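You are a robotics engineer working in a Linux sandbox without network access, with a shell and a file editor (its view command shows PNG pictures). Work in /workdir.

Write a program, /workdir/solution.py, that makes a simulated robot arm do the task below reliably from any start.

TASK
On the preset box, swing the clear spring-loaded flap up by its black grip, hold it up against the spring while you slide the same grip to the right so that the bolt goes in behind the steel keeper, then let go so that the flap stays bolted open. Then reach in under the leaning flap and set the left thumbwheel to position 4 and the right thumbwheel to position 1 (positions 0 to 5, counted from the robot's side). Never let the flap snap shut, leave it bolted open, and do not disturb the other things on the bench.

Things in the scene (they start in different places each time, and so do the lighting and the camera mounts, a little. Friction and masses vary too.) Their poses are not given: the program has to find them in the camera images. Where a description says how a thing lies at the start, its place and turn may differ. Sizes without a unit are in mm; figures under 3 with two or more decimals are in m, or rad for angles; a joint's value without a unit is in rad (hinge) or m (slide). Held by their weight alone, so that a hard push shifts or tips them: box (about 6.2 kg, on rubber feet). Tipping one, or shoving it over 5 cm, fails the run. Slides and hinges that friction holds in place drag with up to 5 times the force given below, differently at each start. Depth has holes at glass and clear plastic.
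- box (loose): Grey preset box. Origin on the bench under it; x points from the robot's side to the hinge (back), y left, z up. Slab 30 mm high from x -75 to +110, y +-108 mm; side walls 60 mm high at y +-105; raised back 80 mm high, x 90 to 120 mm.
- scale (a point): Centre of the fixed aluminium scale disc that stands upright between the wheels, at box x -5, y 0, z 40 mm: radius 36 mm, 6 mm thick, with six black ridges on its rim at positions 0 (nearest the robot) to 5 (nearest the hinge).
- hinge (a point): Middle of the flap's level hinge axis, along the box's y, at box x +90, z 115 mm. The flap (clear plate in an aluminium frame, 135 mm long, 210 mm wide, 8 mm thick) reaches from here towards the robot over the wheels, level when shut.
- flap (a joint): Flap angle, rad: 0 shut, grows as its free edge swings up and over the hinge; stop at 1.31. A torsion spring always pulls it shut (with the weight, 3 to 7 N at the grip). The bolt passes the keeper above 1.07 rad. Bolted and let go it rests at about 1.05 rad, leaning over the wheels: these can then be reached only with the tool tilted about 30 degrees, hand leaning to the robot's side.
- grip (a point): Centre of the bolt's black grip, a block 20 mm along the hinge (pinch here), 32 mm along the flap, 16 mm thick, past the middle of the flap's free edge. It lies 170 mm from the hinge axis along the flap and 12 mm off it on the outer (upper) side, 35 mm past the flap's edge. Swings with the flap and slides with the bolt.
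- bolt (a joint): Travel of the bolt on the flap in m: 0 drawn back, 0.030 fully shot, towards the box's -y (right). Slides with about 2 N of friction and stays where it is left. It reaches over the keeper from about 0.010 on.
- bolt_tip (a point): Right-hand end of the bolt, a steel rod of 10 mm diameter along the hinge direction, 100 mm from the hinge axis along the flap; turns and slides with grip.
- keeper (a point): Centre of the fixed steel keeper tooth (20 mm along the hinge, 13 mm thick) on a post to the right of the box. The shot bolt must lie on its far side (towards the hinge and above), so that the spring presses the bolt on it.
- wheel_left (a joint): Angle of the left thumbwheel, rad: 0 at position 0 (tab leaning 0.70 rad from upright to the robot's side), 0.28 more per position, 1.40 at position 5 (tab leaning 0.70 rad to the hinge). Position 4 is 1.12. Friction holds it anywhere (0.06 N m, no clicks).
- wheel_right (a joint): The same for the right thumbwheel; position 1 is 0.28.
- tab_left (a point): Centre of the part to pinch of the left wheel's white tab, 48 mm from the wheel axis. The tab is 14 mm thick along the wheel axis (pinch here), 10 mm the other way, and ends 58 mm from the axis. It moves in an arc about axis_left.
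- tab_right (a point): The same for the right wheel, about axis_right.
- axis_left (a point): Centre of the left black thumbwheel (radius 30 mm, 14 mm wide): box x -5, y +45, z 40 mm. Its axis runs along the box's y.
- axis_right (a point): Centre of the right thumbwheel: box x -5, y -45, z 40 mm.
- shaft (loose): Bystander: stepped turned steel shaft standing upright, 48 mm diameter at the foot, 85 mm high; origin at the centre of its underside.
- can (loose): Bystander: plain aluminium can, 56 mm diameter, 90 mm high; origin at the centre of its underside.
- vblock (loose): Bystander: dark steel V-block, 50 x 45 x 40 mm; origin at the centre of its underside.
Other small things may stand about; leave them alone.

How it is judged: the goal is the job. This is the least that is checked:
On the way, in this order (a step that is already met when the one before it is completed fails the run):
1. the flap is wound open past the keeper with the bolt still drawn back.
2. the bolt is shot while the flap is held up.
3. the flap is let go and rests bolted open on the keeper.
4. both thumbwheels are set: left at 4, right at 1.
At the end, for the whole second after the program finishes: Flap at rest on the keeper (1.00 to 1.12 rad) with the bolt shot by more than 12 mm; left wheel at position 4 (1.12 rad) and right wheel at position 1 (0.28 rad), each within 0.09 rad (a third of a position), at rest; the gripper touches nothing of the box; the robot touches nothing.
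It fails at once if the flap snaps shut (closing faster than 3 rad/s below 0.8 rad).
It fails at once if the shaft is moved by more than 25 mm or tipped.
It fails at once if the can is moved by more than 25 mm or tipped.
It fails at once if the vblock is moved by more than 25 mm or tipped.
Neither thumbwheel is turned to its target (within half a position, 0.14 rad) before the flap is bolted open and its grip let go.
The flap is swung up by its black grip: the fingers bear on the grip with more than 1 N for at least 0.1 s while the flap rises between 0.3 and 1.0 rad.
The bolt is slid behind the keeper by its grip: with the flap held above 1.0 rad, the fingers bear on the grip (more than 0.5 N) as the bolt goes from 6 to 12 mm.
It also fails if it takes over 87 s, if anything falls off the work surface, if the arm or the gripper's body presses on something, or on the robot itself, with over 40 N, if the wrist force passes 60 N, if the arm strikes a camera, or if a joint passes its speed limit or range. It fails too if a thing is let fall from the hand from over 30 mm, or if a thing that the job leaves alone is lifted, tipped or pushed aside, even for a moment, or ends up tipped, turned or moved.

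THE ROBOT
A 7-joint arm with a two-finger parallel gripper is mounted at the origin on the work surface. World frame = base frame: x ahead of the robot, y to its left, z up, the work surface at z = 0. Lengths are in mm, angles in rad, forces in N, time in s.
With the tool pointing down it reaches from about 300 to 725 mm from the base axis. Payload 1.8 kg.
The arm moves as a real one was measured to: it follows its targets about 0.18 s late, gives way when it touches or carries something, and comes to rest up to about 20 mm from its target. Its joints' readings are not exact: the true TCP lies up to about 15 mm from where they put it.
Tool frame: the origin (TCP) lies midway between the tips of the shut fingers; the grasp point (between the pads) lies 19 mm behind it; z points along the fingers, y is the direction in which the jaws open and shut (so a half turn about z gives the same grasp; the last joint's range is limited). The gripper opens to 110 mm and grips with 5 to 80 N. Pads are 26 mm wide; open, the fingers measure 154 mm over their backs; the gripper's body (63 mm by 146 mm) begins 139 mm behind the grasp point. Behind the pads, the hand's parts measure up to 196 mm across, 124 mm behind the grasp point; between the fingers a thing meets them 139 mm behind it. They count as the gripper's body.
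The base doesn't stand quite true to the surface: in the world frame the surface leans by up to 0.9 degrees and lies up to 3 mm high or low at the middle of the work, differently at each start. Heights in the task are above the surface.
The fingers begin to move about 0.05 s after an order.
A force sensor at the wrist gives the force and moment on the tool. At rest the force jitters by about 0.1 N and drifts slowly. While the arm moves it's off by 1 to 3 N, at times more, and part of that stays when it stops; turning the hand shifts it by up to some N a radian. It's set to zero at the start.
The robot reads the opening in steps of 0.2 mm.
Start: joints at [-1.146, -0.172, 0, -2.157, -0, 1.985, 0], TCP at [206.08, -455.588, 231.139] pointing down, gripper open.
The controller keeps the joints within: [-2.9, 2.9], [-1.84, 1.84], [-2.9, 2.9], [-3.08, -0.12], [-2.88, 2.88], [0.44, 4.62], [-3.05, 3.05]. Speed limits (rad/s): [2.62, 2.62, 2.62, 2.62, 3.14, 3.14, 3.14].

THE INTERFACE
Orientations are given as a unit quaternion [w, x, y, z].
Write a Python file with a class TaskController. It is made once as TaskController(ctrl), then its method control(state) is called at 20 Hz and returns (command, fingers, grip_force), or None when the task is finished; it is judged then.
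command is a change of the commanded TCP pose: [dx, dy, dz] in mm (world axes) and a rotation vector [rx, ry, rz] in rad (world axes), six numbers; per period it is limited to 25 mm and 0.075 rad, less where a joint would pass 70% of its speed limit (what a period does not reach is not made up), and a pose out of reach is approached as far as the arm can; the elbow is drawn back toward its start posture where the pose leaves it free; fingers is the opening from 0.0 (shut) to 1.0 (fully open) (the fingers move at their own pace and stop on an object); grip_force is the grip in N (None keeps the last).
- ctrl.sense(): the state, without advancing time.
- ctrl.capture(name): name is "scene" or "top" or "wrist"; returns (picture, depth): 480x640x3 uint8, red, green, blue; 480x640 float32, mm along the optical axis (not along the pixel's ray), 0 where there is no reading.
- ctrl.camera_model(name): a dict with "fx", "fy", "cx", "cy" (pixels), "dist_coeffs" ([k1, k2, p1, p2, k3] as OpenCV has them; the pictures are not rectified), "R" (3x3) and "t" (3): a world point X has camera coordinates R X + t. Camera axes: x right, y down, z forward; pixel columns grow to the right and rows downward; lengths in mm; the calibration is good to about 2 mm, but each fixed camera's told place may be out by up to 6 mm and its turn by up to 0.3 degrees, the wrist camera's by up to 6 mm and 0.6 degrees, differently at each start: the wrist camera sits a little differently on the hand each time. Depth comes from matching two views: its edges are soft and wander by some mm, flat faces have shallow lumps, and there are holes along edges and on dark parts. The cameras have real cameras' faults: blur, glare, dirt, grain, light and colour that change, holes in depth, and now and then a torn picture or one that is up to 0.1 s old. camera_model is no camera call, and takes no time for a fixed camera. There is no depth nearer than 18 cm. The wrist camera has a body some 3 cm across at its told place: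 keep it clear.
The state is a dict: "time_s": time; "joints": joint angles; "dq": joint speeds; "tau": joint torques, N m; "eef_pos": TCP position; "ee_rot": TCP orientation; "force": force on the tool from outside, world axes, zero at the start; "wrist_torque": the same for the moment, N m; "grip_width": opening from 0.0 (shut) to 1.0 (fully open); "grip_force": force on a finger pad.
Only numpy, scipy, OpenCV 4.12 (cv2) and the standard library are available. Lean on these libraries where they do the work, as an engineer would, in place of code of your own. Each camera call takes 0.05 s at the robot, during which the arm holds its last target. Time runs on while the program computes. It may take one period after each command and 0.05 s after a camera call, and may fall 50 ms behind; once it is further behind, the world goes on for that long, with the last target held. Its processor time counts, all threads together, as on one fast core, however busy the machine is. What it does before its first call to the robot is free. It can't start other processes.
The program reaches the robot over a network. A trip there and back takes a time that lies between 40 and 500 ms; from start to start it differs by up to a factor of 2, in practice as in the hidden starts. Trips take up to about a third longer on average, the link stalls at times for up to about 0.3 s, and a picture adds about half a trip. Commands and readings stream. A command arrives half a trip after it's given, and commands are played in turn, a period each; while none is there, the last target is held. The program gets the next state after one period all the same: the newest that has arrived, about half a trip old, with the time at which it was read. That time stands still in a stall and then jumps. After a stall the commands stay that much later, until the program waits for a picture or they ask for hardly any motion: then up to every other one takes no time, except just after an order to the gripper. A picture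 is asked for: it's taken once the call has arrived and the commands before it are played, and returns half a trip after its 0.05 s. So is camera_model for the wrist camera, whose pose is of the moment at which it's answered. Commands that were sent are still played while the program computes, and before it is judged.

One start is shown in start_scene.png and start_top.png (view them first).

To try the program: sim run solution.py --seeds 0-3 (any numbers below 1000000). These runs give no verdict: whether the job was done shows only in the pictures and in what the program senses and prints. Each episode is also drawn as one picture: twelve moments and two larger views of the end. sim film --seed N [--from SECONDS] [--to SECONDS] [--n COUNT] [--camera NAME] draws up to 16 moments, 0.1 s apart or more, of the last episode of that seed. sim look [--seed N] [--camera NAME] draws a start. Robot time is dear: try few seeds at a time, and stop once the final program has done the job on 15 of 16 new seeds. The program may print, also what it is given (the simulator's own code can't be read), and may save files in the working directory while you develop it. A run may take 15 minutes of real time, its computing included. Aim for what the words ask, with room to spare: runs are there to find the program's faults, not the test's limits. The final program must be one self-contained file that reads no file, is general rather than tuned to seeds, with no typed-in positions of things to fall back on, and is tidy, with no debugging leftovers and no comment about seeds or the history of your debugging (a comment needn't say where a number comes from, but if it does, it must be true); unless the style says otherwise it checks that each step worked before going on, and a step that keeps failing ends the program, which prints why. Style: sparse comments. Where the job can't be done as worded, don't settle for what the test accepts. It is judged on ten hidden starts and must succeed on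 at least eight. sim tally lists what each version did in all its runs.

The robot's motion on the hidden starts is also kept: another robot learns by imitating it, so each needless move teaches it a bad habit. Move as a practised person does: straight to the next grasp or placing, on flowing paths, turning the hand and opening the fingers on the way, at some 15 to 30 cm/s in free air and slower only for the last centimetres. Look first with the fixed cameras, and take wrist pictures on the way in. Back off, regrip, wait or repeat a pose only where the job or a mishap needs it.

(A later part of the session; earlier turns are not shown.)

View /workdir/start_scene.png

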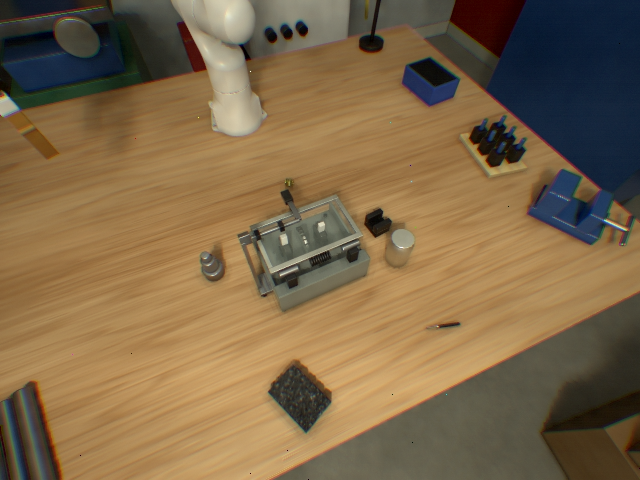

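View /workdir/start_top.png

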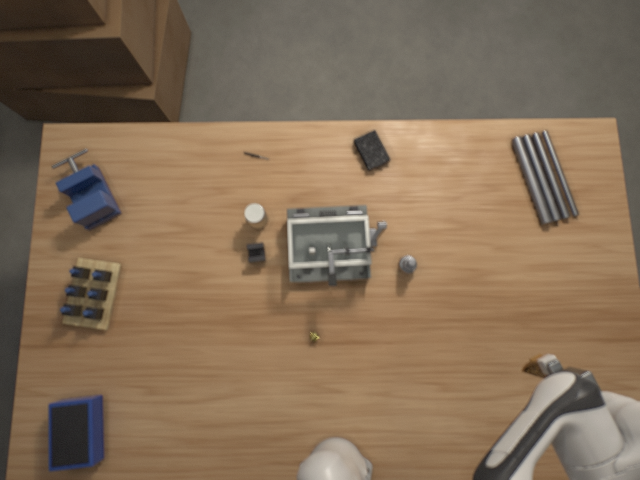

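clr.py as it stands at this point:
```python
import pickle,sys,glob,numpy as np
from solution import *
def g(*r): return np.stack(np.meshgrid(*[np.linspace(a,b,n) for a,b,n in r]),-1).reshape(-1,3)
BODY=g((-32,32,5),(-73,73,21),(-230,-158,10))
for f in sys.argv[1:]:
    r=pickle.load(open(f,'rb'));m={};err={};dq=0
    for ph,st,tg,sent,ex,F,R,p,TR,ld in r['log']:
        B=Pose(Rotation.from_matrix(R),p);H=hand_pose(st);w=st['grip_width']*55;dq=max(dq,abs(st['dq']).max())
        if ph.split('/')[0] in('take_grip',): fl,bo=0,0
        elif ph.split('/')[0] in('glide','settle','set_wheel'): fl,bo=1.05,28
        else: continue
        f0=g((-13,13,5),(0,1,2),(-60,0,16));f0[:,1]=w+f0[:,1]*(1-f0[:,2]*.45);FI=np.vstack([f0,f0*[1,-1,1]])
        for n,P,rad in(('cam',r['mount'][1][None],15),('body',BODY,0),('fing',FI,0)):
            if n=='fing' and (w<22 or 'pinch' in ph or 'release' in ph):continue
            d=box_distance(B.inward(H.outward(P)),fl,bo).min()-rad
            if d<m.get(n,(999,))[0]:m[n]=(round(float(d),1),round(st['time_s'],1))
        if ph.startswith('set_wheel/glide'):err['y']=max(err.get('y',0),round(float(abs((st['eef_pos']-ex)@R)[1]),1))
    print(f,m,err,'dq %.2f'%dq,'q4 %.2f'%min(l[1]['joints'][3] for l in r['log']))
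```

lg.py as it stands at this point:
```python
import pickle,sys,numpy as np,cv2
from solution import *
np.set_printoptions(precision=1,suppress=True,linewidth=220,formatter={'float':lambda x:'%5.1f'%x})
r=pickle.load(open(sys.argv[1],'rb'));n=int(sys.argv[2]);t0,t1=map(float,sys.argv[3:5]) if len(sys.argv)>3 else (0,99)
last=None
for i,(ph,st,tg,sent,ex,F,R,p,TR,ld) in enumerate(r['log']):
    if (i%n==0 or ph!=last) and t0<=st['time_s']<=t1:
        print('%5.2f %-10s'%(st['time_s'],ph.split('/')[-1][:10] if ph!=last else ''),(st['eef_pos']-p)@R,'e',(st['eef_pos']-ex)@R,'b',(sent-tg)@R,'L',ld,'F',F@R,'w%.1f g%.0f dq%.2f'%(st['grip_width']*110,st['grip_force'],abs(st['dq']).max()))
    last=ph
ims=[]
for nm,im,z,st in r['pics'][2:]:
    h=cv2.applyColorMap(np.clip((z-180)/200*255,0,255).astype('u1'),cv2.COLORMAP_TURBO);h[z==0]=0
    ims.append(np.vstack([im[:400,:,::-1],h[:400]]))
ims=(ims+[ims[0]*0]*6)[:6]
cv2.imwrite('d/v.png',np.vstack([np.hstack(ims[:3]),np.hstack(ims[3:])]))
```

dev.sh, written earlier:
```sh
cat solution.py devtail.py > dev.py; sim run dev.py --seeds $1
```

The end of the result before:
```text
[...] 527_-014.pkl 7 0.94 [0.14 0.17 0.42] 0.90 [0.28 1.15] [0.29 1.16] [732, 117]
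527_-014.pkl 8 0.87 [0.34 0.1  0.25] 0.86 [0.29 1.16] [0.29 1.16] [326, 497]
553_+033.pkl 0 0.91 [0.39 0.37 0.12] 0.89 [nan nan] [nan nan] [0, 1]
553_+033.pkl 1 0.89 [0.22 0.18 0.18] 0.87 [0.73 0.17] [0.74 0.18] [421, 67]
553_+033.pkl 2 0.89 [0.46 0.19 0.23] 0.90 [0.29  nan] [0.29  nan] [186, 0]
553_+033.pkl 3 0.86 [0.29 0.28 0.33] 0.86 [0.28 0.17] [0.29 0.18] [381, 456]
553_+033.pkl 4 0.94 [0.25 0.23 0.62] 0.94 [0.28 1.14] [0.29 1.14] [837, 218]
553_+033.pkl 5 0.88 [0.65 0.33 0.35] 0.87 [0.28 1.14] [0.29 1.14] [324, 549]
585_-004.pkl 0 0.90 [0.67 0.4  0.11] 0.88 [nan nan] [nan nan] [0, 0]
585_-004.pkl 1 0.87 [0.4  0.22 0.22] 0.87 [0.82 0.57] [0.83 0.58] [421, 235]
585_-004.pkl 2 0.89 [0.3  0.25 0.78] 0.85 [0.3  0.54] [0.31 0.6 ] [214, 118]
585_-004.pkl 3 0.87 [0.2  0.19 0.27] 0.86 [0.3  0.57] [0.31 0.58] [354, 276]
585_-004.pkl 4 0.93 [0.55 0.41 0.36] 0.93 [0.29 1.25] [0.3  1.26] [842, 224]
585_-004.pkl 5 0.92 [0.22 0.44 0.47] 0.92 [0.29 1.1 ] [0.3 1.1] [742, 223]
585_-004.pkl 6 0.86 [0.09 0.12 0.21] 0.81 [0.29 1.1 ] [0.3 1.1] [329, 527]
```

```bash
cd /workdir; mv d/run* d/old; bash dev.sh 0,2,3,4 | grep -v drawn; python3 clr.py d/run*
```

```text
seed 0: ran (34.88 s, 0.87 s of it while the program computed)
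  peaks (forces smoothed over 0.04 s; joint_speed as a share of its limit): {'wrist_N': 12.5, 'joint_speed': 0.63}
  printed:
      fit d [0.6 1.9 0.2] rot [-0.  -0.7 -0.9] share 0.90  80ms
      fit d [-2.6  5.  -1.1] rot [0.2 0.2 0.5] share 0.88  76ms right 0.775 left 0.44
      fit d [-2.6  0.8 -1.3] rot [-0.1  1.3  0. ] share 0.90  72ms right 0.335 left None
      fit d [-0.  -0.1  0.2] rot [ 0.2  0.2 -0.1] share 0.91  76ms right 0.305 left None
      fit d [4.2 0.3 0.6] rot [ 0.1 -1.3 -0.1] share 0.88  80ms right 0.33 left 0.465
      fit d [-5.  -1.4 -0.9] rot [0.1 0.3 0.3] share 0.95  74ms right 0.335 left 1.12
      fit d [3.8 1.3 1.2] rot [-0.1 -0.2 -0.1] share 0.88  72ms right 0.34 left 1.035
      fit d [-1.9 -1.3 -2.4] rot [0.2 0.1 0.1] share 0.95  68ms right 0.345 left 1.16
      fit d [1.8 1.1 1.9] rot [-0.2 -0.3 -0.2] share 0.88  72ms right 0.345 left 1.15
      fit d [-1.7  0.7 -0.1] rot [-0.4  0.1  0.2] share 0.89  76ms right 0.335 left 1.15
    Done: flap bolted open; right wheel at 0.33 rad, left wheel at 1.15 rad
    d/run_526_-013.pkl yaw -12 glide@0.0 settle@2.7 glide@3.0 settle@4.2 pinch@4.4 raise_flap@4.7 shoot_bolt@6.5 rest_flap@7.5 relax@8.4 release@8.7 glide@8.9 settle@10.2 glide@10.5 settle@11.7 pinch@11.9 turn_tab@12.2 relax@14.2 turn_tab@14.4 relax@17.8 release@18.0 glide@18.5 settle@19.6 glide@20.1 settle@21.3 pinch@21.5 turn_tab@21.8 relax@23.0 release@23.2 glide@23.8 settle@25.2 glide@25.7 settle@27.5 pinch@27.5 turn_tab@28.0 relax@28.4 release@28.8 glide@29.4 settle@30.9 glide@31.3 settle@32.7
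seed 2: ran (27.97 s, 0.68 s of it while the program computed)
  peaks (forces smoothed over 0.04 s; joint_speed as a share of its limit): {'wrist_N': 10.84, 'joint_speed': 0.32}
  printed:
      fit d [ 2.8 -0.4  0.7] rot [ 0.1 -1.4 -0. ] share 0.90  76ms
      fit d [-7.5  2.3 -5.2] rot [0.1 0.8 0.3] share 0.92  72ms right 0.835 left 0.59
      fit d [-2.2  0.3 -0.3] rot [ 0.5  1.1 -0.4] share 0.89  72ms right 0.34 left 0.56
      fit d [ 0.2  0.  -0.1] rot [-0.2 -0.3  0.4] share 0.89  64ms right 0.27 left 0.614
      fit d [ 4.3 -0.6  1.9] rot [ 0.1 -1.   0. ] share 0.89  68ms right 0.26 left 0.575
      fit d [-1.5  0.3 -0.9] rot [-0.   0.2  0. ] share 0.93  76ms right 0.265 left 1.075
      fit d [ 1.7 -1.2  1.1] rot [ 0.  -0.  -0.2] share 0.86  76ms right 0.265 left 1.075
    Done: flap bolted open; right wheel at 0.26 rad, left wheel at 1.07 rad
    d/run_586_-005.pkl yaw -30 glide@0.0 settle@3.0 glide@3.3 settle@4.5 pinch@4.7 raise_flap@4.9 shoot_bolt@6.7 rest_flap@7.7 relax@8.6 release@8.8 glide@9.1 settle@10.5 glide@11.5 settle@12.9 pinch@13.0 turn_tab@13.3 relax@15.2 turn_tab@15.4 relax@18.3 release@18.5 glide@19.2 settle@20.3 glide@21.0 settle@22.3 pinch@22.5 turn_tab@22.7 relax@24.2 release@24.4 glide@24.8 settle@25.6
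seed 3: ran (26.17 s, 0.73 s of it while the program computed)
  peaks (forces smoothed over 0.04 s; joint_speed as a share of its limit): {'wrist_N': 10.53, 'joint_speed': 0.49}
  printed:
      fit d [-1.1 -3.7  0. ] rot [-0.9 -1.1  1.4] share 0.92  80ms
      fit d [1.3 1.1 1.1] rot [-0.1  0.1  0.4] share 0.86  76ms right 1.045 left 0.565
      fit d [-3.1  0.5 -2.1] rot [-0.   1.2  0.3] share 0.91  76ms right 0.33 left None
      fit d [3.4 1.1 2.2] rot [ 0.4 -1.1 -0.5] share 0.88  80ms right 0.345 left 0.555
      fit d [ 0.6  0.6 -0.4] rot [ 0.1 -0.2  0. ] share 0.91  64ms right 0.365 left 1.04
      fit d [ 0.  -0.7  0.5] rot [-0.3  0.2  0.3] share 0.93  74ms right 0.355 left 1.14
      fit d [-1.9 -1.1 -1.2] rot [-0.1  0.3 -0. ] share 0.87  77ms right 0.34 left 1.145
    Done: flap bolted open; right wheel at 0.34 rad, left wheel at 1.14 rad
    d/run_532_+010.pkl yaw 17 glide@0.0 settle@2.6 glide@2.9 settle@4.2 pinch@4.3 raise_flap@4.5 shoot_bolt@6.3 rest_flap@7.2 relax@8.2 release@8.4 glide@8.6 settle@10.0 glide@10.3 settle@11.7 pinch@13.0 turn_tab@13.3 relax@15.8 release@16.0 glide@16.6 settle@17.8 glide@17.9 settle@19.1 pinch@19.4 turn_tab@19.7 relax@21.0 turn_tab@21.2 relax@22.2 release@22.4 glide@22.8 settle@24.2
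seed 4: ran (26.33 s, 0.6 s of it while the program computed)
  peaks (forces smoothed over 0.04 s; joint_speed as a share of its limit): {'wrist_N': 12.24, 'joint_speed': 0.34}
  printed:
      fit d [-1.1 -0.7  0.1] rot [-1.  -0.5  1.2] share 0.93  80ms
      fit d [-5.2  4.1 -3.4] rot [0.1 0.5 0.6] share 0.86  76ms right 0.685 left 0.785
      fit d [-1.7  0.8 -0.8] rot [ 0.2  0.7 -0.5] share 0.88  76ms right 0.29 left 0.775
      fit d [4.5 1.  1.4] rot [ 0.1 -0.8  0.4] share 0.87  75ms right 0.31 left 0.775
      fit d [-1.7 -2.3 -1.1] rot [0.  0.1 0.1] share 0.93  71ms right 0.305 left 1.12
      fit d [0.9 1.3 1.2] rot [ 0.   0.  -0.1] share 0.87  72ms right 0.3 left 1.125
    Done: flap bolted open; right wheel at 0.30 rad, left wheel at 1.12 rad
    d/run_544_+002.pkl yaw -16 glide@0.0 settle@2.9 glide@3.3 settle@4.6 pinch@5.9 raise_flap@6.3 shoot_bolt@8.2 rest_flap@9.3 relax@10.3 release@10.5 glide@10.9 settle@12.2 glide@13.5 settle@14.9 pinch@15.1 turn_tab@15.4 relax@17.1 release@17.2 glide@17.8 settle@19.1 glide@19.4 settle@20.7 pinch@21.0 turn_tab@21.3 relax@22.6 release@22.8 glide@23.3 settle@24.1
4 run
d/run_526_-013.pkl {'cam': (30.1, 12.4), 'body': (42.2, 23.2), 'fing': (4.8, 27.2)} {'y': 13.5} dq 1.47 q4 -2.95
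d/run_532_+010.pkl {'cam': (20.5, 13.3), 'body': (44.1, 23.2), 'fing': (3.7, 23.2)} {'y': 8.2} dq 1.42 q4 -2.89
d/run_544_+002.pkl {'cam': (41.3, 15.4), 'body': (43.0, 22.8), 'fing': (8.4, 20.7)} {'y': 12.3} dq 1.06 q4 -2.88
d/run_586_-005.pkl {'cam': (30.0, 13.2), 'body': (48.6, 24.4), 'fing': (8.4, 9.2)} {'y': 7.5} dq 0.99 q4 -2.69
```

```bash
cd /workdir; python3 lg.py d/run_526_-013.pkl 2 13.6 19.2;  python3 lg.py d/run_526_-013.pkl 2 21.7 25.5; python3 lg.py d/run_532_+010.pkl 3 11.2 17; python3 lg.py d/run_544_+002.pkl 3 4.2 6.4
```

```text
13.65            [ -6.5 -44.2  76.1] e [  9.6   0.8   0.6] b [-20.6   2.1 -14.8] L [ -8.7  -0.7  -3.6] F [  9.8  -2.5  -0.9] w11.7 g18 dq0.12
13.75            [ -7.7 -44.1  75.9] e [  9.4   0.9   0.7] b [-21.9   2.0 -16.2] L [ -9.3  -0.7  -3.8] F [ 10.0  -2.4  -0.2] w11.7 g18 dq0.13
13.86            [ -9.0 -44.0  75.6] e [  8.9   1.0   0.8] b [-23.2   1.8 -17.4] L [ -9.8  -0.8  -4.0] F [  9.7  -2.6   0.4] w11.7 g18 dq0.13
13.96            [-10.4 -43.9  75.3] e [  8.4   1.1   0.8] b [-24.7   1.6 -18.3] L [-10.4  -0.9  -4.1] F [  9.1  -2.6   1.7] w11.7 g18 dq0.13
14.05            [-11.6 -43.8  74.9] e [  8.1   1.2   0.9] b [-26.1   1.5 -19.1] L [-10.9  -0.9  -4.1] F [  9.3  -2.1   1.6] w11.7 g18 dq0.10
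14.16            [-13.0 -43.7  74.5] e [  7.0   1.3   0.7] b [-27.2   1.5 -19.8] L [-11.3  -0.9  -4.2] F [  9.5  -2.0   1.8] w11.7 g18 dq0.06
14.25 relax      [-14.2 -43.7  74.2] e [  5.9   1.3   0.4] b [-15.5   2.0  -9.3] L [  0.0   0.0   0.0] F [  9.4  -2.2   2.2] w11.7 g18 dq0.05
14.36            [-15.5 -43.6  73.7] e [  4.7   1.4  -0.1] b [  6.8   4.2   4.3] L [  0.0   0.0   0.0] F [  9.2  -2.3   2.2] w11.7 g18 dq0.04
14.45 turn_tab   [-14.6 -44.5  74.9] e [ -0.3   0.2  -0.2] b [  1.9   3.7   3.8] L [ -1.1   0.0   0.1] F [ -3.8  -1.1   2.4] w11.7 g18 dq0.13
14.75            [-12.5 -45.3  75.3] e [  1.0  -0.7   0.2] b [ -0.4   3.7   3.3] L [ -1.7   0.0   0.4] F [ -5.3  -1.3   3.7] w11.7 g18 dq0.07
14.84            [-12.7 -45.3  75.4] e [  0.6  -0.8   0.2] b [ -0.4   3.7   3.2] L [ -1.3   0.0   0.3] F [  4.3  -2.0  -3.9] w11.7 g18 dq0.51
14.96            [-12.9 -45.5  75.6] e [  1.7  -0.6  -0.1] b [ -1.1   3.7   1.8] L [ -1.3   0.0  -0.4] F [  7.4  -1.3  -7.1] w11.7 g18 dq0.25
15.05            [-12.9 -45.5  75.6] e [  2.5  -0.6   0.0] b [ -1.9   3.8  -0.2] L [ -1.6   0.0  -1.3] F [  8.8  -1.4  -8.1] w11.7 g18 dq0.08
15.16            [-12.9 -45.6  75.6] e [  3.4  -0.6   0.3] b [ -2.1   3.9  -2.0] L [ -1.9   0.0  -2.2] F [  8.4  -1.2  -8.0] w11.7 g18 dq0.00
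15.26            [-13.0 -45.5  75.6] e [  4.3  -0.6   0.6] b [ -2.5   3.9  -3.6] L [ -2.1   0.0  -3.0] F [  8.0  -1.5  -6.7] w11.7 g18 dq0.00
15.35            [-13.0 -45.5  75.5] e [  5.2  -0.5   0.8] b [ -3.2   3.9  -5.0] L [ -2.5   0.0  -3.6] F [  7.5  -1.9  -5.1] w11.7 g18 dq0.06
15.46            [-13.0 -45.5  75.3] e [  6.0  -0.5   1.0] b [ -4.4   3.9  -5.8] L [ -3.0   0.0  -3.7] F [  3.3  -1.7   1.0] w11.7 g18 dq0.12
15.55            [-13.0 -45.5  75.2] e [  6.5  -0.5   1.1] b [ -5.8   3.8  -6.2] L [ -3.4  -0.0  -3.5] F [ -1.4  -2.4   5.2] w11.7 g18 dq0.12
15.65            [-13.0 -45.5  75.2] e [  6.6  -0.5   1.2] b [ -7.1   3.7  -6.6] L [ -3.9  -0.1  -3.4] F [  0.2  -2.3   4.4] w11.7 g18 dq0.07
15.75            [-13.0 -45.5  75.2] e [  6.6  -0.5   1.2] b [ -8.4   3.6  -7.2] L [ -4.3  -0.1  -3.2] F [  1.6  -2.2   3.3] w11.7 g18 dq0.03
15.85            [-13.1 -45.4  75.3] e [  6.5  -0.4   1.2] b [ -9.6   3.6  -7.8] L [ -4.7  -0.1  -3.2] F [  4.1  -1.9   0.9] w11.7 g18 dq0.02
15.95            [-13.1 -45.4  75.3] e [  6.5  -0.4   1.3] b [-10.8   3.6  -8.6] L [ -5.2  -0.1  -3.4] F [  6.4  -1.7  -1.2] w11.7 g18 dq0.02
16.05            [-13.2 -45.4  75.4] e [  6.4  -0.4   1.3] b [-11.9   3.6  -9.8] L [ -5.6  -0.1  -3.8] F [  8.3  -1.8  -3.1] w11.7 g18 dq0.02
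16.16            [-13.2 -45.4  75.3] e [  6.4  -0.4   1.3] b [-12.8   3.6 -11.1] L [ -6.0  -0.1  -4.3] F [  9.2  -1.5  -3.5] w11.7 g18 dq0.04
16.25            [-13.3 -45.4  75.3] e [  6.3  -0.4   1.2] b [-13.7   3.6 -12.3] L [ -6.4  -0.1  -4.7] F [  9.1  -1.7  -2.8] w11.7 g18 dq0.07
16.36            [-13.5 -45.3  75.2] e [  6.2  -0.3   1.1] b [-14.7   3.6 -13.4] L [ -6.8  -0.1  -5.1] F [  8.6  -1.7  -1.7] w11.7 g18 dq0.10
16.40            [-13.5 -45.3  75.2] e [  6.1  -0.3   1.1] b [-15.7   3.6 -14.3] L [ -7.2  -0.1  -5.3] F [  8.0  -1.9  -1.2] w11.7 g18 dq0.10
16.56            [-13.7 -45.2  75.1] e [  6.0  -0.2   1.0] b [-16.7   3.6 -15.0] L [ -7.6  -0.1  -5.5] F [  7.5  -1.9   0.0] w11.7 g18 dq0.08
16.65            [-13.7 -45.2  75.0] e [  5.9  -0.2   1.0] b [-17.8   3.6 -15.7] L [ -8.0  -0.1  -5.5] F [  7.4  -1.7   0.6] w11.7 g18 dq0.06
16.76            [-13.8 -45.1  75.0] e [  5.8  -0.1   0.9] b [-18.8   3.6 -16.3] L [ -8.3  -0.1  -5.6] F [  7.2  -1.6   1.0] w11.7 g18 dq0.06
16.85            [-14.0 -45.1  74.9] e [  5.6  -0.1   0.9] b [-19.8   3.6 -16.8] L [ -8.7  -0.1  -5.6] F [  7.5  -1.8   1.3] w11.7 g18 dq0.05
16.96            [-14.2 -45.1  74.8] e [  5.4  -0.1   0.8] b [-20.8   3.6 -17.3] L [ -9.1  -0.1  -5.6] F [  7.8  -2.1   1.2] w11.7 g18 dq0.04
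17.05            [-14.4 -45.0  74.8] e [  5.2  -0.0   0.7] b [-21.7   3.5 -17.9] L [ -9.4  -0.1  -5.6] F [  8.5  -2.2   1.1] w11.7 g18 dq0.04
17.15            [-14.6 -45.0  74.7] e [  5.0   0.0   0.6] b [-22.6   3.5 -18.4] L [ -9.7  -0.1  -5.7] F [  8.6  -2.2   1.0] w11.7 g18 dq0.03
17.25            [-14.8 -45.0  74.6] e [  4.8   0.0   0.6] b [-23.4   3.5 -19.0] L [-10.0  -0.1  -5.8] F [  8.8  -2.1   0.8] w11.7 g18 dq0.03
17.36            [-15.0 -44.9  74.5] e [  4.6   0.1   0.5] b [-24.2   3.4 -19.6] L [-10.3  -0.2  -5.9] F [  9.3  -2.4   0.6] w11.7 g18 dq0.03
17.46            [-15.2 -44.9  74.5] e [  4.4   0.1   0.4] b [-24.8   3.3 -20.2] L [-10.6  -0.2  -6.1] F [  9.6  -2.2   0.5] w11.7 g18 dq0.03
17.56            [-15.4 -44.9  74.4] e [  4.2   0.1   0.3] b [-25.5   3.2 -20.9] L [-10.8  -0.2  -6.2] F [  9.7  -2.3   0.4] w11.7 g18 dq0.03
17.65            [-15.5 -44.8  74.3] e [  4.1   0.2   0.3] b [-26.1   3.1 -21.5] L [-11.1  -0.3  -6.4] F [  9.9  -2.3   0.4] w11.7 g18 dq0.04
17.75 relax      [-15.7 -44.8  74.3] e [  3.9   0.2   0.2] b [-13.7   3.5 -10.1] L [  0.0   0.0   0.0] F [  9.8  -2.2   0.9] w11.7 g18 dq0.04
17.86            [-15.9 -44.8  74.2] e [  3.7   0.2   0.1] b [  6.7   4.2   4.5] L [  0.0   0.0   0.0] F [  9.8  -1.9   1.2] w11.7 g18 dq0.04
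17.96 release    [-16.2 -44.4  74.1] e [  0.1   0.0  -0.1] b [  6.7   4.2   4.5] L [  0.0   0.0   0.0] F [ -4.0  -1.8   2.6] w11.7 g18 dq0.02
18.32            [-14.3 -45.2  74.7] e [  1.7  -0.7   0.6] b [  6.7   4.2   4.5] L [  0.0   0.0   0.0] F [ -3.9  -1.4   2.7] w11.7 g18 dq0.05
18.38            [-14.0 -45.0  75.0] e [  1.9  -0.5   0.8] b [  6.7   4.2   4.5] L [  0.0   0.0   0.0] F [ -0.7  -0.0   0.6] w20.9 g0 dq0.04
18.48 glide      [-13.3 -43.4  75.8] e [  2.6   1.0   1.6] b [  6.2   4.1   4.3] L [  0.0   0.0   0.0] F [ -0.4   0.2  -0.0] w45.5 g0 dq0.03
18.53            [-13.0 -42.7  76.1] e [  2.9   1.8   1.9] b [  5.6   3.9   5.1] L [  0.0   0.0   0.0] F [ -0.6   0.3   0.4] w48.8 g0 dq0.02
18.63            [-12.8 -42.1  76.4] e [  3.1   2.4   2.2] b [  4.1   3.6   7.9] L [  0.0   0.0   0.0] F [ -0.5   0.3  -0.2] w49.8 g0 dq0.00
18.73            [-12.7 -42.0  76.4] e [  3.2   2.4   2.1] b [  3.6   4.2   7.4] L [  0.0   0.0   0.0] F [ -0.7   0.3   0.0] w50.0 g0 dq0.00
18.83            [-12.9 -41.6  76.5] e [  3.5   2.8   0.4] b [  3.3   5.2   6.6] L [  0.0   0.0   0.0] F [ -0.7   0.5  -0.1] w50.0 g0 dq0.32
18.93            [-14.4 -40.3  77.7] e [  4.0   3.2  -5.8] b [  3.1   5.9   6.4] L [  0.0   0.0   0.0] F [ -0.2   0.2  -1.2] w50.0 g0 dq0.47
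19.03            [-16.5 -37.9  83.4] e [  5.4   0.8 -12.8] b [  3.0   6.4   6.5] L [  0.0   0.0   0.0] F [ -0.7  -0.8  -1.0] w50.0 g0 dq0.43
19.12            [-18.4 -31.8  93.7] e [  7.0  -3.4 -15.5] b [  2.9   6.8   6.6] L [  0.0   0.0   0.0] F [ -0.8  -2.0  -0.0] w50.0 g0 dq0.52
21.74            [ -8.3  45.9  77.8] e [  2.3   0.9   0.5] b [  7.3   8.2   1.3] L [  0.0   0.0   0.0] F [  0.3   0.2  -0.0] w24.1 g0 dq0.01
21.78 turn_tab   [ -8.1  45.6  77.9] e [  2.4   0.6   0.6] b [ 10.4   7.4   3.4] L [  0.5  -0.3   0.1] F [ -0.5  -7.3   3.0] w11.7 g19 dq0.08
21.83            [ -8.1  44.9  77.7] e [  2.5  -0.1   0.4] b [ 11.7   7.4   4.7] L [  0.9  -0.3   0.3] F [ -4.5  -0.8   6.0] w11.7 g18 dq0.01
21.94            [ -8.0  44.9  77.8] e [  2.5  -0.1   0.5] b [ 13.6   7.4   6.9] L [  1.3  -0.3   0.7] F [ -5.3  -1.4   5.6] w11.7 g18 dq0.01
22.02            [ -7.9  45.0  77.9] e [  1.3  -0.0   0.4] b [ 11.6   7.4   7.1] L [  0.4  -0.3   1.0] F [ -7.1  -1.6   4.3] w11.7 g18 dq0.00
22.14            [ -7.3  44.9  78.1] e [ -0.5  -0.1   0.1] b [ 11.9   7.4   7.2] L [  0.4  -0.3   1.0] F [ -7.3  -0.6   2.9] w11.7 g18 dq0.06
22.15            [ -7.2  44.9  78.1] e [ -2.0  -0.1  -0.1] b [ 12.6   7.4   7.2] L [  0.7  -0.3   1.0] F [ -7.8  -0.8   2.8] w11.7 g18 dq0.06
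22.15            [ -7.2  44.9  78.1] e [ -2.0  -0.1  -0.1] b [ 12.6   7.4   7.2] L [  0.7  -0.3   1.0] F [ -7.8  -0.8   2.8] w11.7 g18 dq0.06
22.43            [ -3.1  44.6  78.6] e [ -8.9  -0.4   0.4] b [ 16.3   7.4   7.6] L [  2.1  -0.3   1.0] F [ -8.3  -0.9   4.3] w11.7 g18 dq0.04
22.53            [ -1.6  44.5  78.7] e [ -8.5  -0.5   0.5] b [ 18.7   7.4   7.7] L [  3.1  -0.3   1.1] F [ -9.5  -0.8   5.5] w11.7 g18 dq0.27
22.64            [  1.2  44.5  78.8] e [ -6.7  -0.5   0.8] b [ 19.4   7.4   7.5] L [  3.4  -0.3   1.2] F [ -9.8  -1.2   5.5] w11.7 g18 dq0.19
22.73            [  2.8  44.4  78.8] e [ -7.4  -0.6   1.2] b [ 21.0   7.4   7.4] L [  4.0  -0.3   1.2] F [-10.1  -1.1   6.5] w11.7 g18 dq0.21
22.84            [  6.4  44.3  78.5] e [ -6.0  -0.7   1.4] b [ 22.5   7.4   7.3] L [  4.7  -0.3   1.3] F [ -8.9  -0.4   5.6] w11.7 g18 dq0.61
22.94            [ 11.2  44.1  77.8] e [ -3.0  -0.9   1.2] b [ 22.7   7.4   7.0] L [  4.9  -0.3   1.3] F [ -9.2  -0.3   5.7] w11.7 g18 dq0.67
23.03 relax      [ 15.3  43.9  76.8] e [ -0.4  -1.1   0.6] b [ 16.4   8.4   5.3] L [  0.0   0.0   0.0] F [ -8.6  -0.8   5.2] w11.7 g18 dq0.63
23.13            [ 19.1  43.7  75.5] e [  2.3  -1.3  -0.3] b [  5.2   8.2   5.3] L [  0.0   0.0   0.0] F [ -7.9  -0.8   5.2] w11.7 g18 dq0.67
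23.24 release    [ 27.5  44.9  75.0] e [  7.3  -0.4  -2.7] b [  5.2   8.2   5.3] L [  0.0   0.0   0.0] F [  2.8  -1.7  -6.8] w11.7 g18 dq0.62
23.73            [ 25.0  45.0  76.6] e [  4.9  -0.3  -1.1] b [  5.2   8.2   5.3] L [  0.0   0.0   0.0] F [  3.2  -0.9  -7.9] w11.7 g18 dq0.12
23.81 glide      [ 25.2  45.6  77.3] e [  5.1   0.3  -0.5] b [  4.4   8.1   5.4] L [  0.0   0.0   0.0] F [  0.7   0.1  -0.1] w28.6 g0 dq0.09
23.93            [ 25.4  47.5  78.1] e [  5.3   2.2   0.3] b [  0.5   7.6   8.0] L [  0.0   0.0   0.0] F [  0.6   0.1  -0.3] w48.5 g0 dq0.03
24.03            [ 25.5  48.4  78.6] e [  5.4   3.1   0.9] b [ -0.8   7.0   8.3] L [  0.0   0.0   0.0] F [ -0.3  -0.2  -1.3] w49.8 g0 dq0.27
24.06            [ 25.8  48.7  79.3] e [  6.1   3.5   1.1] b [ -1.8   6.4   8.0] L [  0.0   0.0   0.0] F [  0.0   0.0  -1.3] w49.8 g0 dq0.45
24.06            [ 25.8  48.7  79.3] e [  6.1   3.5   1.1] b [ -1.8   6.4   8.0] L [  0.0   0.0   0.0] F [  0.0   0.0  -1.3] w49.8 g0 dq0.45
24.33            [ 21.5  59.6  89.4] e [ 13.0  14.4   0.3] b [ -3.4   4.6   8.0] L [  0.0   0.0   0.0] F [  0.0   0.0   0.6] w50.0 g0 dq0.51
24.42            [ 19.6  60.4  89.7] e [ 12.2  15.2  -0.4] b [ -6.1   1.2   8.0] L [  0.0   0.0   0.0] F [  0.2   0.4   0.0] w50.0 g0 dq0.27
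24.50            [ 18.0  59.8  90.2] e [ 10.9  14.6  -0.2] b [ -7.9  -1.3   8.1] L [  0.0   0.0   0.0] F [  0.4  -0.3  -0.3] w50.0 g0 dq0.62
24.63            [ 15.4  58.7  91.7] e [ 10.7  13.5  -1.0] b [ -9.2  -3.1   8.2] L [  0.0   0.0   0.0] F [  0.1   0.2  -0.2] w50.0 g0 dq0.24
24.72            [ 14.2  58.2  92.6] e [ 13.1  13.0  -3.7] b [-11.1  -4.8   8.8] L [  0.0   0.0   0.0] F [  0.1   0.1  -0.4] w50.0 g0 dq0.49
24.83            [  9.9  55.9  94.3] e [ 13.0  10.8  -6.0] b [-13.0  -6.2   9.8] L [  0.0   0.0   0.0] F [  0.7   0.4  -0.6] w50.0 g0 dq0.78
24.93            [  4.7  53.2  96.7] e [ 12.1   8.1  -7.9] b [-14.6  -7.2  11.0] L [  0.0   0.0   0.0] F [  0.3   0.3  -0.5] w50.0 g0 dq0.73
25.02            [ -0.4  50.9 100.0] e [ 11.6   5.8  -9.0] b [-16.2  -7.9  12.4] L [  0.0   0.0   0.0] F [  0.7  -0.2  -0.8] w50.0 g0 dq0.66
25.12            [ -6.1  48.7 104.7] e [ 10.6   3.6  -8.9] b [-17.5  -8.2  13.6] L [  0.0   0.0   0.0] F [  0.1  -0.3  -0.5] w50.0 g0 dq0.61
25.23 settle     [-12.6  46.4 110.5] e [  8.6   1.4  -7.5] b [-18.7  -8.3  14.6] L [  0.0   0.0   0.0] F [  1.3  -0.9   0.2] w50.0 g0 dq0.54
25.33            [-18.6  44.6 116.4] e [  5.5  -0.4  -4.4] b [-19.5  -8.2  15.3] L [  0.0   0.0   0.0] F [ -0.2  -0.5  -0.3] w50.0 g0 dq0.47
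25.43            [-24.1  43.2 122.5] e [  1.0  -1.8   0.6] b [-19.4  -7.8  14.9] L [  0.0   0.0   0.0] F [ -0.2   0.2  -0.1] w50.0 g0 dq0.34
11.32            [ -4.8 -37.6 103.6] e [ -2.4   7.7   3.9] b [  7.5  -6.0  -0.3] L [  0.0   0.0   0.0] F [ -0.6   0.3   0.1] w50.0 g0 dq0.75
11.47            [  1.8 -38.7  94.2] e [ -4.7   6.4   4.3] b [  8.2  -7.2  -1.1] L [  0.0   0.0   0.0] F [ -0.9   0.6   0.1] w50.0 g0 dq1.31
11.62            [  8.0 -44.3  85.7] e [ -4.9   0.7   3.8] b [  9.3  -7.5  -2.0] L [  0.0   0.0   0.0] F [ -0.1   0.3  -0.1] w50.0 g0 dq0.83
11.72 settle     [ 11.5 -47.8  80.4] e [ -3.9  -2.8   1.9] b [  9.9  -6.8  -2.3] L [  0.0   0.0   0.0] F [ -0.2  -0.0   0.0] w50.0 g0 dq0.49
11.78            [ 13.1 -49.0  78.2] e [ -3.0  -4.0   0.8] b [ 10.1  -6.3  -2.2] L [  0.0   0.0   0.0] F [ -0.6  -0.4  -0.1] w50.0 g0 dq0.35
11.93            [ 17.3 -50.2  73.7] e [  0.3  -5.2  -2.4] b [  9.9  -4.8  -1.5] L [  0.0   0.0   0.0] F [  0.5  -0.1   0.2] w50.0 g0 dq0.19
12.08            [ 19.2 -49.8  72.5] e [  2.1  -4.8  -3.5] b [  9.3  -3.6  -0.5] L [  0.0   0.0   0.0] F [ -0.4   0.1   0.2] w50.0 g0 dq0.20
12.22            [ 19.8 -48.8  72.5] e [  2.7  -3.8  -3.4] b [  8.6  -2.8   0.3] L [  0.0   0.0   0.0] F [ -0.6  -0.0   0.4] w50.0 g0 dq0.19
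12.38            [ 20.1 -48.0  72.5] e [  2.9  -3.0  -3.4] b [  7.9  -2.1   1.1] L [  0.0   0.0   0.0] F [ -0.6   0.1   0.4] w50.0 g0 dq0.18
12.53            [ 20.3 -47.3  72.5] e [  3.2  -2.3  -3.4] b [  7.1  -1.6   1.9] L [  0.0   0.0   0.0] F [ -0.6  -0.0   0.4] w50.0 g0 dq0.17
12.68            [ 20.5 -46.9  72.5] e [  3.3  -1.9  -3.4] b [  6.3  -1.1   2.7] L [  0.0   0.0   0.0] F [ -0.2   0.1   0.3] w50.0 g0 dq0.16
12.82            [ 20.6 -46.6  72.5] e [  3.4  -1.6  -3.4] b [  5.4  -0.8   3.6] L [  0.0   0.0   0.0] F [ -0.4  -0.1   0.3] w50.0 g0 dq0.14
12.98 pinch      [ 20.6 -46.5  72.5] e [  3.5  -1.5  -3.4] b [  4.9  -0.5   4.1] L [  0.0   0.0   0.0] F [  0.0   0.0   0.0] w50.0 g0 dq0.14
13.13            [ 20.6 -46.5  72.5] e [  3.5  -1.5  -3.4] b [  4.9  -0.5   4.1] L [  0.0   0.0   0.0] F [ -0.1  -0.0   0.0] w50.0 g0 dq0.13
13.28            [ 20.6 -46.5  72.5] e [  3.4  -1.5  -3.4] b [  4.9  -0.5   4.1] L [  0.0   0.0   0.0] F [ -1.7   0.7   1.9] w14.9 g2 dq0.12
13.32 turn_tab   [ 20.8 -45.1  72.5] e [  3.6  -0.1  -3.4] b [  3.1  -0.5   5.1] L [ -1.3   0.0   0.0] F [ -0.9  -0.3  -0.7] w11.7 g18 dq0.11
13.43            [ 20.8 -45.2  72.5] e [  3.6  -0.2  -3.4] b [ -2.3  -0.5   5.7] L [ -3.0   0.0   0.0] F [ -0.2   0.4  -0.6] w11.7 g18 dq0.11
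13.57            [ 20.7 -45.2  72.4] e [  1.6  -0.2  -2.7] b [ -8.5  -0.5   6.8] L [ -2.9   0.0   0.0] F [  1.3  -0.5  -0.4] w11.7 g18 dq0.19
13.72            [ 20.6 -45.4  72.6] e [  1.6  -0.4  -2.7] b [ -9.3  -0.5   6.8] L [ -2.7   0.0  -0.1] F [  4.0   0.5  -3.3] w11.7 g18 dq0.11
13.87            [ 18.8 -45.4  73.3] e [  4.8  -0.4  -3.4] b [-11.8  -0.5   5.1] L [ -3.4   0.0  -0.3] F [  5.6   1.1  -4.6] w11.7 g18 dq0.68
14.03            [ 13.7 -45.2  74.8] e [  5.7  -0.2  -3.1] b [-13.5  -0.5   2.7] L [ -3.8   0.0  -0.9] F [  7.4   1.7  -5.8] w11.7 g18 dq0.73
14.18            [  7.3 -45.0  75.8] e [  5.3  -0.0  -2.6] b [-14.8  -0.5   0.5] L [ -4.2   0.0  -1.6] F [  8.4   0.8  -5.3] w11.7 g18 dq0.12
14.32            [  1.6 -44.9  76.0] e [  4.2   0.1  -2.3] b [-15.7  -0.5  -1.4] L [ -4.5   0.0  -2.3] F [  9.1   0.3  -5.3] w11.7 g18 dq0.09
14.47            [ -2.4 -44.8  75.7] e [  3.3   0.2  -2.3] b [-16.2  -0.5  -3.1] L [ -4.7   0.0  -3.0] F [  9.5  -0.4  -4.7] w11.7 g18 dq0.13
14.63            [ -4.4 -44.8  75.5] e [  3.5   0.2  -2.2] b [-16.8  -0.5  -4.7] L [ -5.0   0.0  -3.6] F [  9.6  -0.2  -4.0] w11.7 g18 dq0.19
14.78            [ -5.2 -44.9  75.4] e [  4.3   0.1  -2.1] b [-17.6  -0.5  -6.3] L [ -5.4   0.0  -4.2] F [  9.5   0.2  -2.8] w11.7 g18 dq0.17
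14.92            [ -5.9 -44.9  75.2] e [  5.0   0.1  -1.9] b [-18.5  -0.5  -7.8] L [ -5.9   0.0  -4.6] F [  9.4  -0.3  -2.5] w11.7 g18 dq0.17
14.93            [ -6.0 -44.9  75.2] e [  5.8   0.1  -1.7] b [-19.3  -0.5  -8.9] L [ -6.2   0.0  -4.9] F [  9.4  -0.1  -2.1] w11.7 g18 dq0.17
15.23            [ -7.8 -44.9  74.8] e [  6.6   0.1  -1.3] b [-21.1  -0.5 -10.4] L [ -7.0   0.0  -5.2] F [  9.2   0.1  -1.6] w11.7 g18 dq0.05
15.38            [ -8.2 -44.9  74.7] e [  6.4   0.1  -1.4] b [-22.3  -0.5 -12.0] L [ -7.6   0.0  -5.5] F [  9.5   0.3  -0.2] w11.7 g18 dq0.13
15.53            [ -9.1 -44.9  74.5] e [  6.4   0.1  -1.3] b [-23.6  -0.5 -13.2] L [ -8.2   0.0  -5.8] F [  9.7   0.2  -0.5] w11.7 g18 dq0.07
15.68            [-10.3 -44.9  74.1] e [  6.4   0.1  -1.2] b [-25.3  -0.5 -14.3] L [ -8.8   0.0  -5.9] F [  9.6   0.5   0.7] w11.7 g18 dq0.20
15.78 relax      [-11.7 -44.9  73.7] e [  5.3   0.1  -1.5] b [-16.1  -0.6  -3.7] L [  0.0   0.0   0.0] F [  9.4   0.5   0.9] w11.7 g18 dq0.17
15.83            [-12.3 -44.9  73.5] e [  4.8   0.1  -1.6] b [ -6.1  -0.6   2.6] L [  0.0   0.0   0.0] F [  9.0   0.5   0.9] w11.7 g18 dq0.15
15.97 release    [-12.4 -45.4  74.8] e [ -1.8   0.0  -0.7] b [  2.1  -0.6   7.8] L [  0.0   0.0   0.0] F [ -2.4   0.8   1.4] w11.7 g18 dq0.12
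16.54            [-11.7 -45.2  75.1] e [ -1.2   0.2  -0.4] b [  2.1  -0.6   7.8] L [  0.0   0.0   0.0] F [  0.2   0.2   0.2] w20.9 g0 dq0.02
16.58 glide      [-11.7 -45.4  75.1] e [ -1.3   0.0  -0.4] b [  2.2  -0.6   8.0] L [  0.0   0.0   0.0] F [ -0.2   0.3   0.1] w34.6 g0 dq0.02
16.70            [-12.0 -46.2  75.1] e [ -1.6  -0.8  -0.4] b [  1.3  -0.3  11.6] L [  0.0   0.0   0.0] F [ -0.1  -0.1   0.3] w48.8 g0 dq0.02
16.85            [-12.0 -47.2  75.4] e [ -1.6  -1.8  -0.2] b [  1.5   1.3  12.1] L [  0.0   0.0   0.0] F [ -0.4   0.5  -1.1] w50.0 g0 dq0.27
16.99            [-10.6 -50.7  81.0] e [  1.6  -5.6   0.8] b [  1.6   4.2  11.0] L [  0.0   0.0   0.0] F [  0.5  -0.6  -0.6] w50.0 g0 dq0.86
 4.22            [-92.5  -1.1 150.6] e [ -6.5  -1.4  13.5] b [  3.4   2.2  -2.6] L [  0.0   0.0   0.0] F [  1.1   0.0   0.0] w58.0 g0 dq0.34
 4.37            [-90.6   0.4 139.4] e [ -7.7   0.3   7.7] b [  5.4   2.2  -5.6] L [  0.0   0.0   0.0] F [ -0.1   0.3  -0.6] w58.0 g0 dq0.23
 4.52            [-86.7   0.9 131.3] e [ -6.8   0.8   6.0] b [  6.6   2.0  -6.4] L [  0.0   0.0   0.0] F [  0.1   0.6  -0.4] w58.0 g0 dq0.18
 4.61 settle     [-85.4   0.6 127.6] e [ -8.2   0.6   8.9] b [  7.6   1.9  -7.6] L [  0.0   0.0   0.0] F [  0.2  -0.0   0.2] w58.0 g0 dq0.20
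 4.67            [-83.4   0.5 125.4] e [ -7.2   0.5   9.1] b [  8.2   1.9  -8.3] L [  0.0   0.0   0.0] F [  0.1   0.5   0.2] w58.0 g0 dq0.27
 4.82            [-77.7  -0.2 116.3] e [ -2.8  -0.2   3.6] b [  8.9   2.0  -9.6] L [  0.0   0.0   0.0] F [  0.7  -0.1   0.9] w58.0 g0 dq0.28
 4.96            [-75.9  -0.4 106.6] e [ -1.3  -0.4  -5.5] b [  8.9   2.1  -7.8] L [  0.0   0.0   0.0] F [ -0.2  -0.0  -0.4] w58.0 g0 dq0.18
 5.11            [-75.2  -1.0 101.6] e [ -0.7  -1.0 -10.3] b [  9.1   2.3  -4.9] L [  0.0   0.0   0.0] F [ -0.1   0.3  -0.5] w58.0 g0 dq0.12
 5.27            [-73.8  -2.8 100.6] e [  0.7  -2.8 -11.4] b [  8.9   3.1  -2.0] L [  0.0   0.0   0.0] F [  0.4   0.0  -0.1] w58.0 g0 dq0.08
 5.42            [-72.0  -4.1 102.0] e [  2.5  -4.1  -9.9] b [  8.3   4.2   0.4] L [  0.0   0.0   0.0] F [  0.0   0.2  -0.1] w58.0 g0 dq0.09
 5.57            [-70.2  -2.9 104.4] e [  4.3  -2.9  -7.6] b [  7.2   4.9   2.2] L [  0.0   0.0   0.0] F [  0.3   0.3   0.2] w58.0 g0 dq0.10
 5.72            [-68.9  -0.6 106.7] e [  5.6  -0.6  -5.3] b [  5.7   5.0   3.4] L [  0.0   0.0   0.0] F [  0.5  -0.2   0.5] w58.0 g0 dq0.09
 5.87 pinch      [-68.2   1.8 108.5] e [  6.3   1.8  -3.5] b [  4.7   4.7   3.9] L [  0.0   0.0   0.0] F [  0.0   0.0   0.0] w58.0 g0 dq0.09
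 6.02            [-68.5   3.7 109.4] e [  6.0   3.7  -2.6] b [  4.7   4.7   3.9] L [  0.0   0.0   0.0] F [  0.0   0.3   0.4] w58.0 g0 dq0.09
 6.17            [-69.5   4.7 109.5] e [  5.0   4.7  -2.5] b [  4.7   4.7   3.9] L [  0.0   0.0   0.0] F [ -0.2   0.4  -0.2] w58.0 g0 dq0.08
 6.32 raise_flap [-70.2   1.9 109.2] e [  4.3   1.9  -2.8] b [  5.6   5.0   5.9] L [  0.0   0.1   1.2] F [ -1.8   0.6   0.6] w17.9 g25 dq0.17
```

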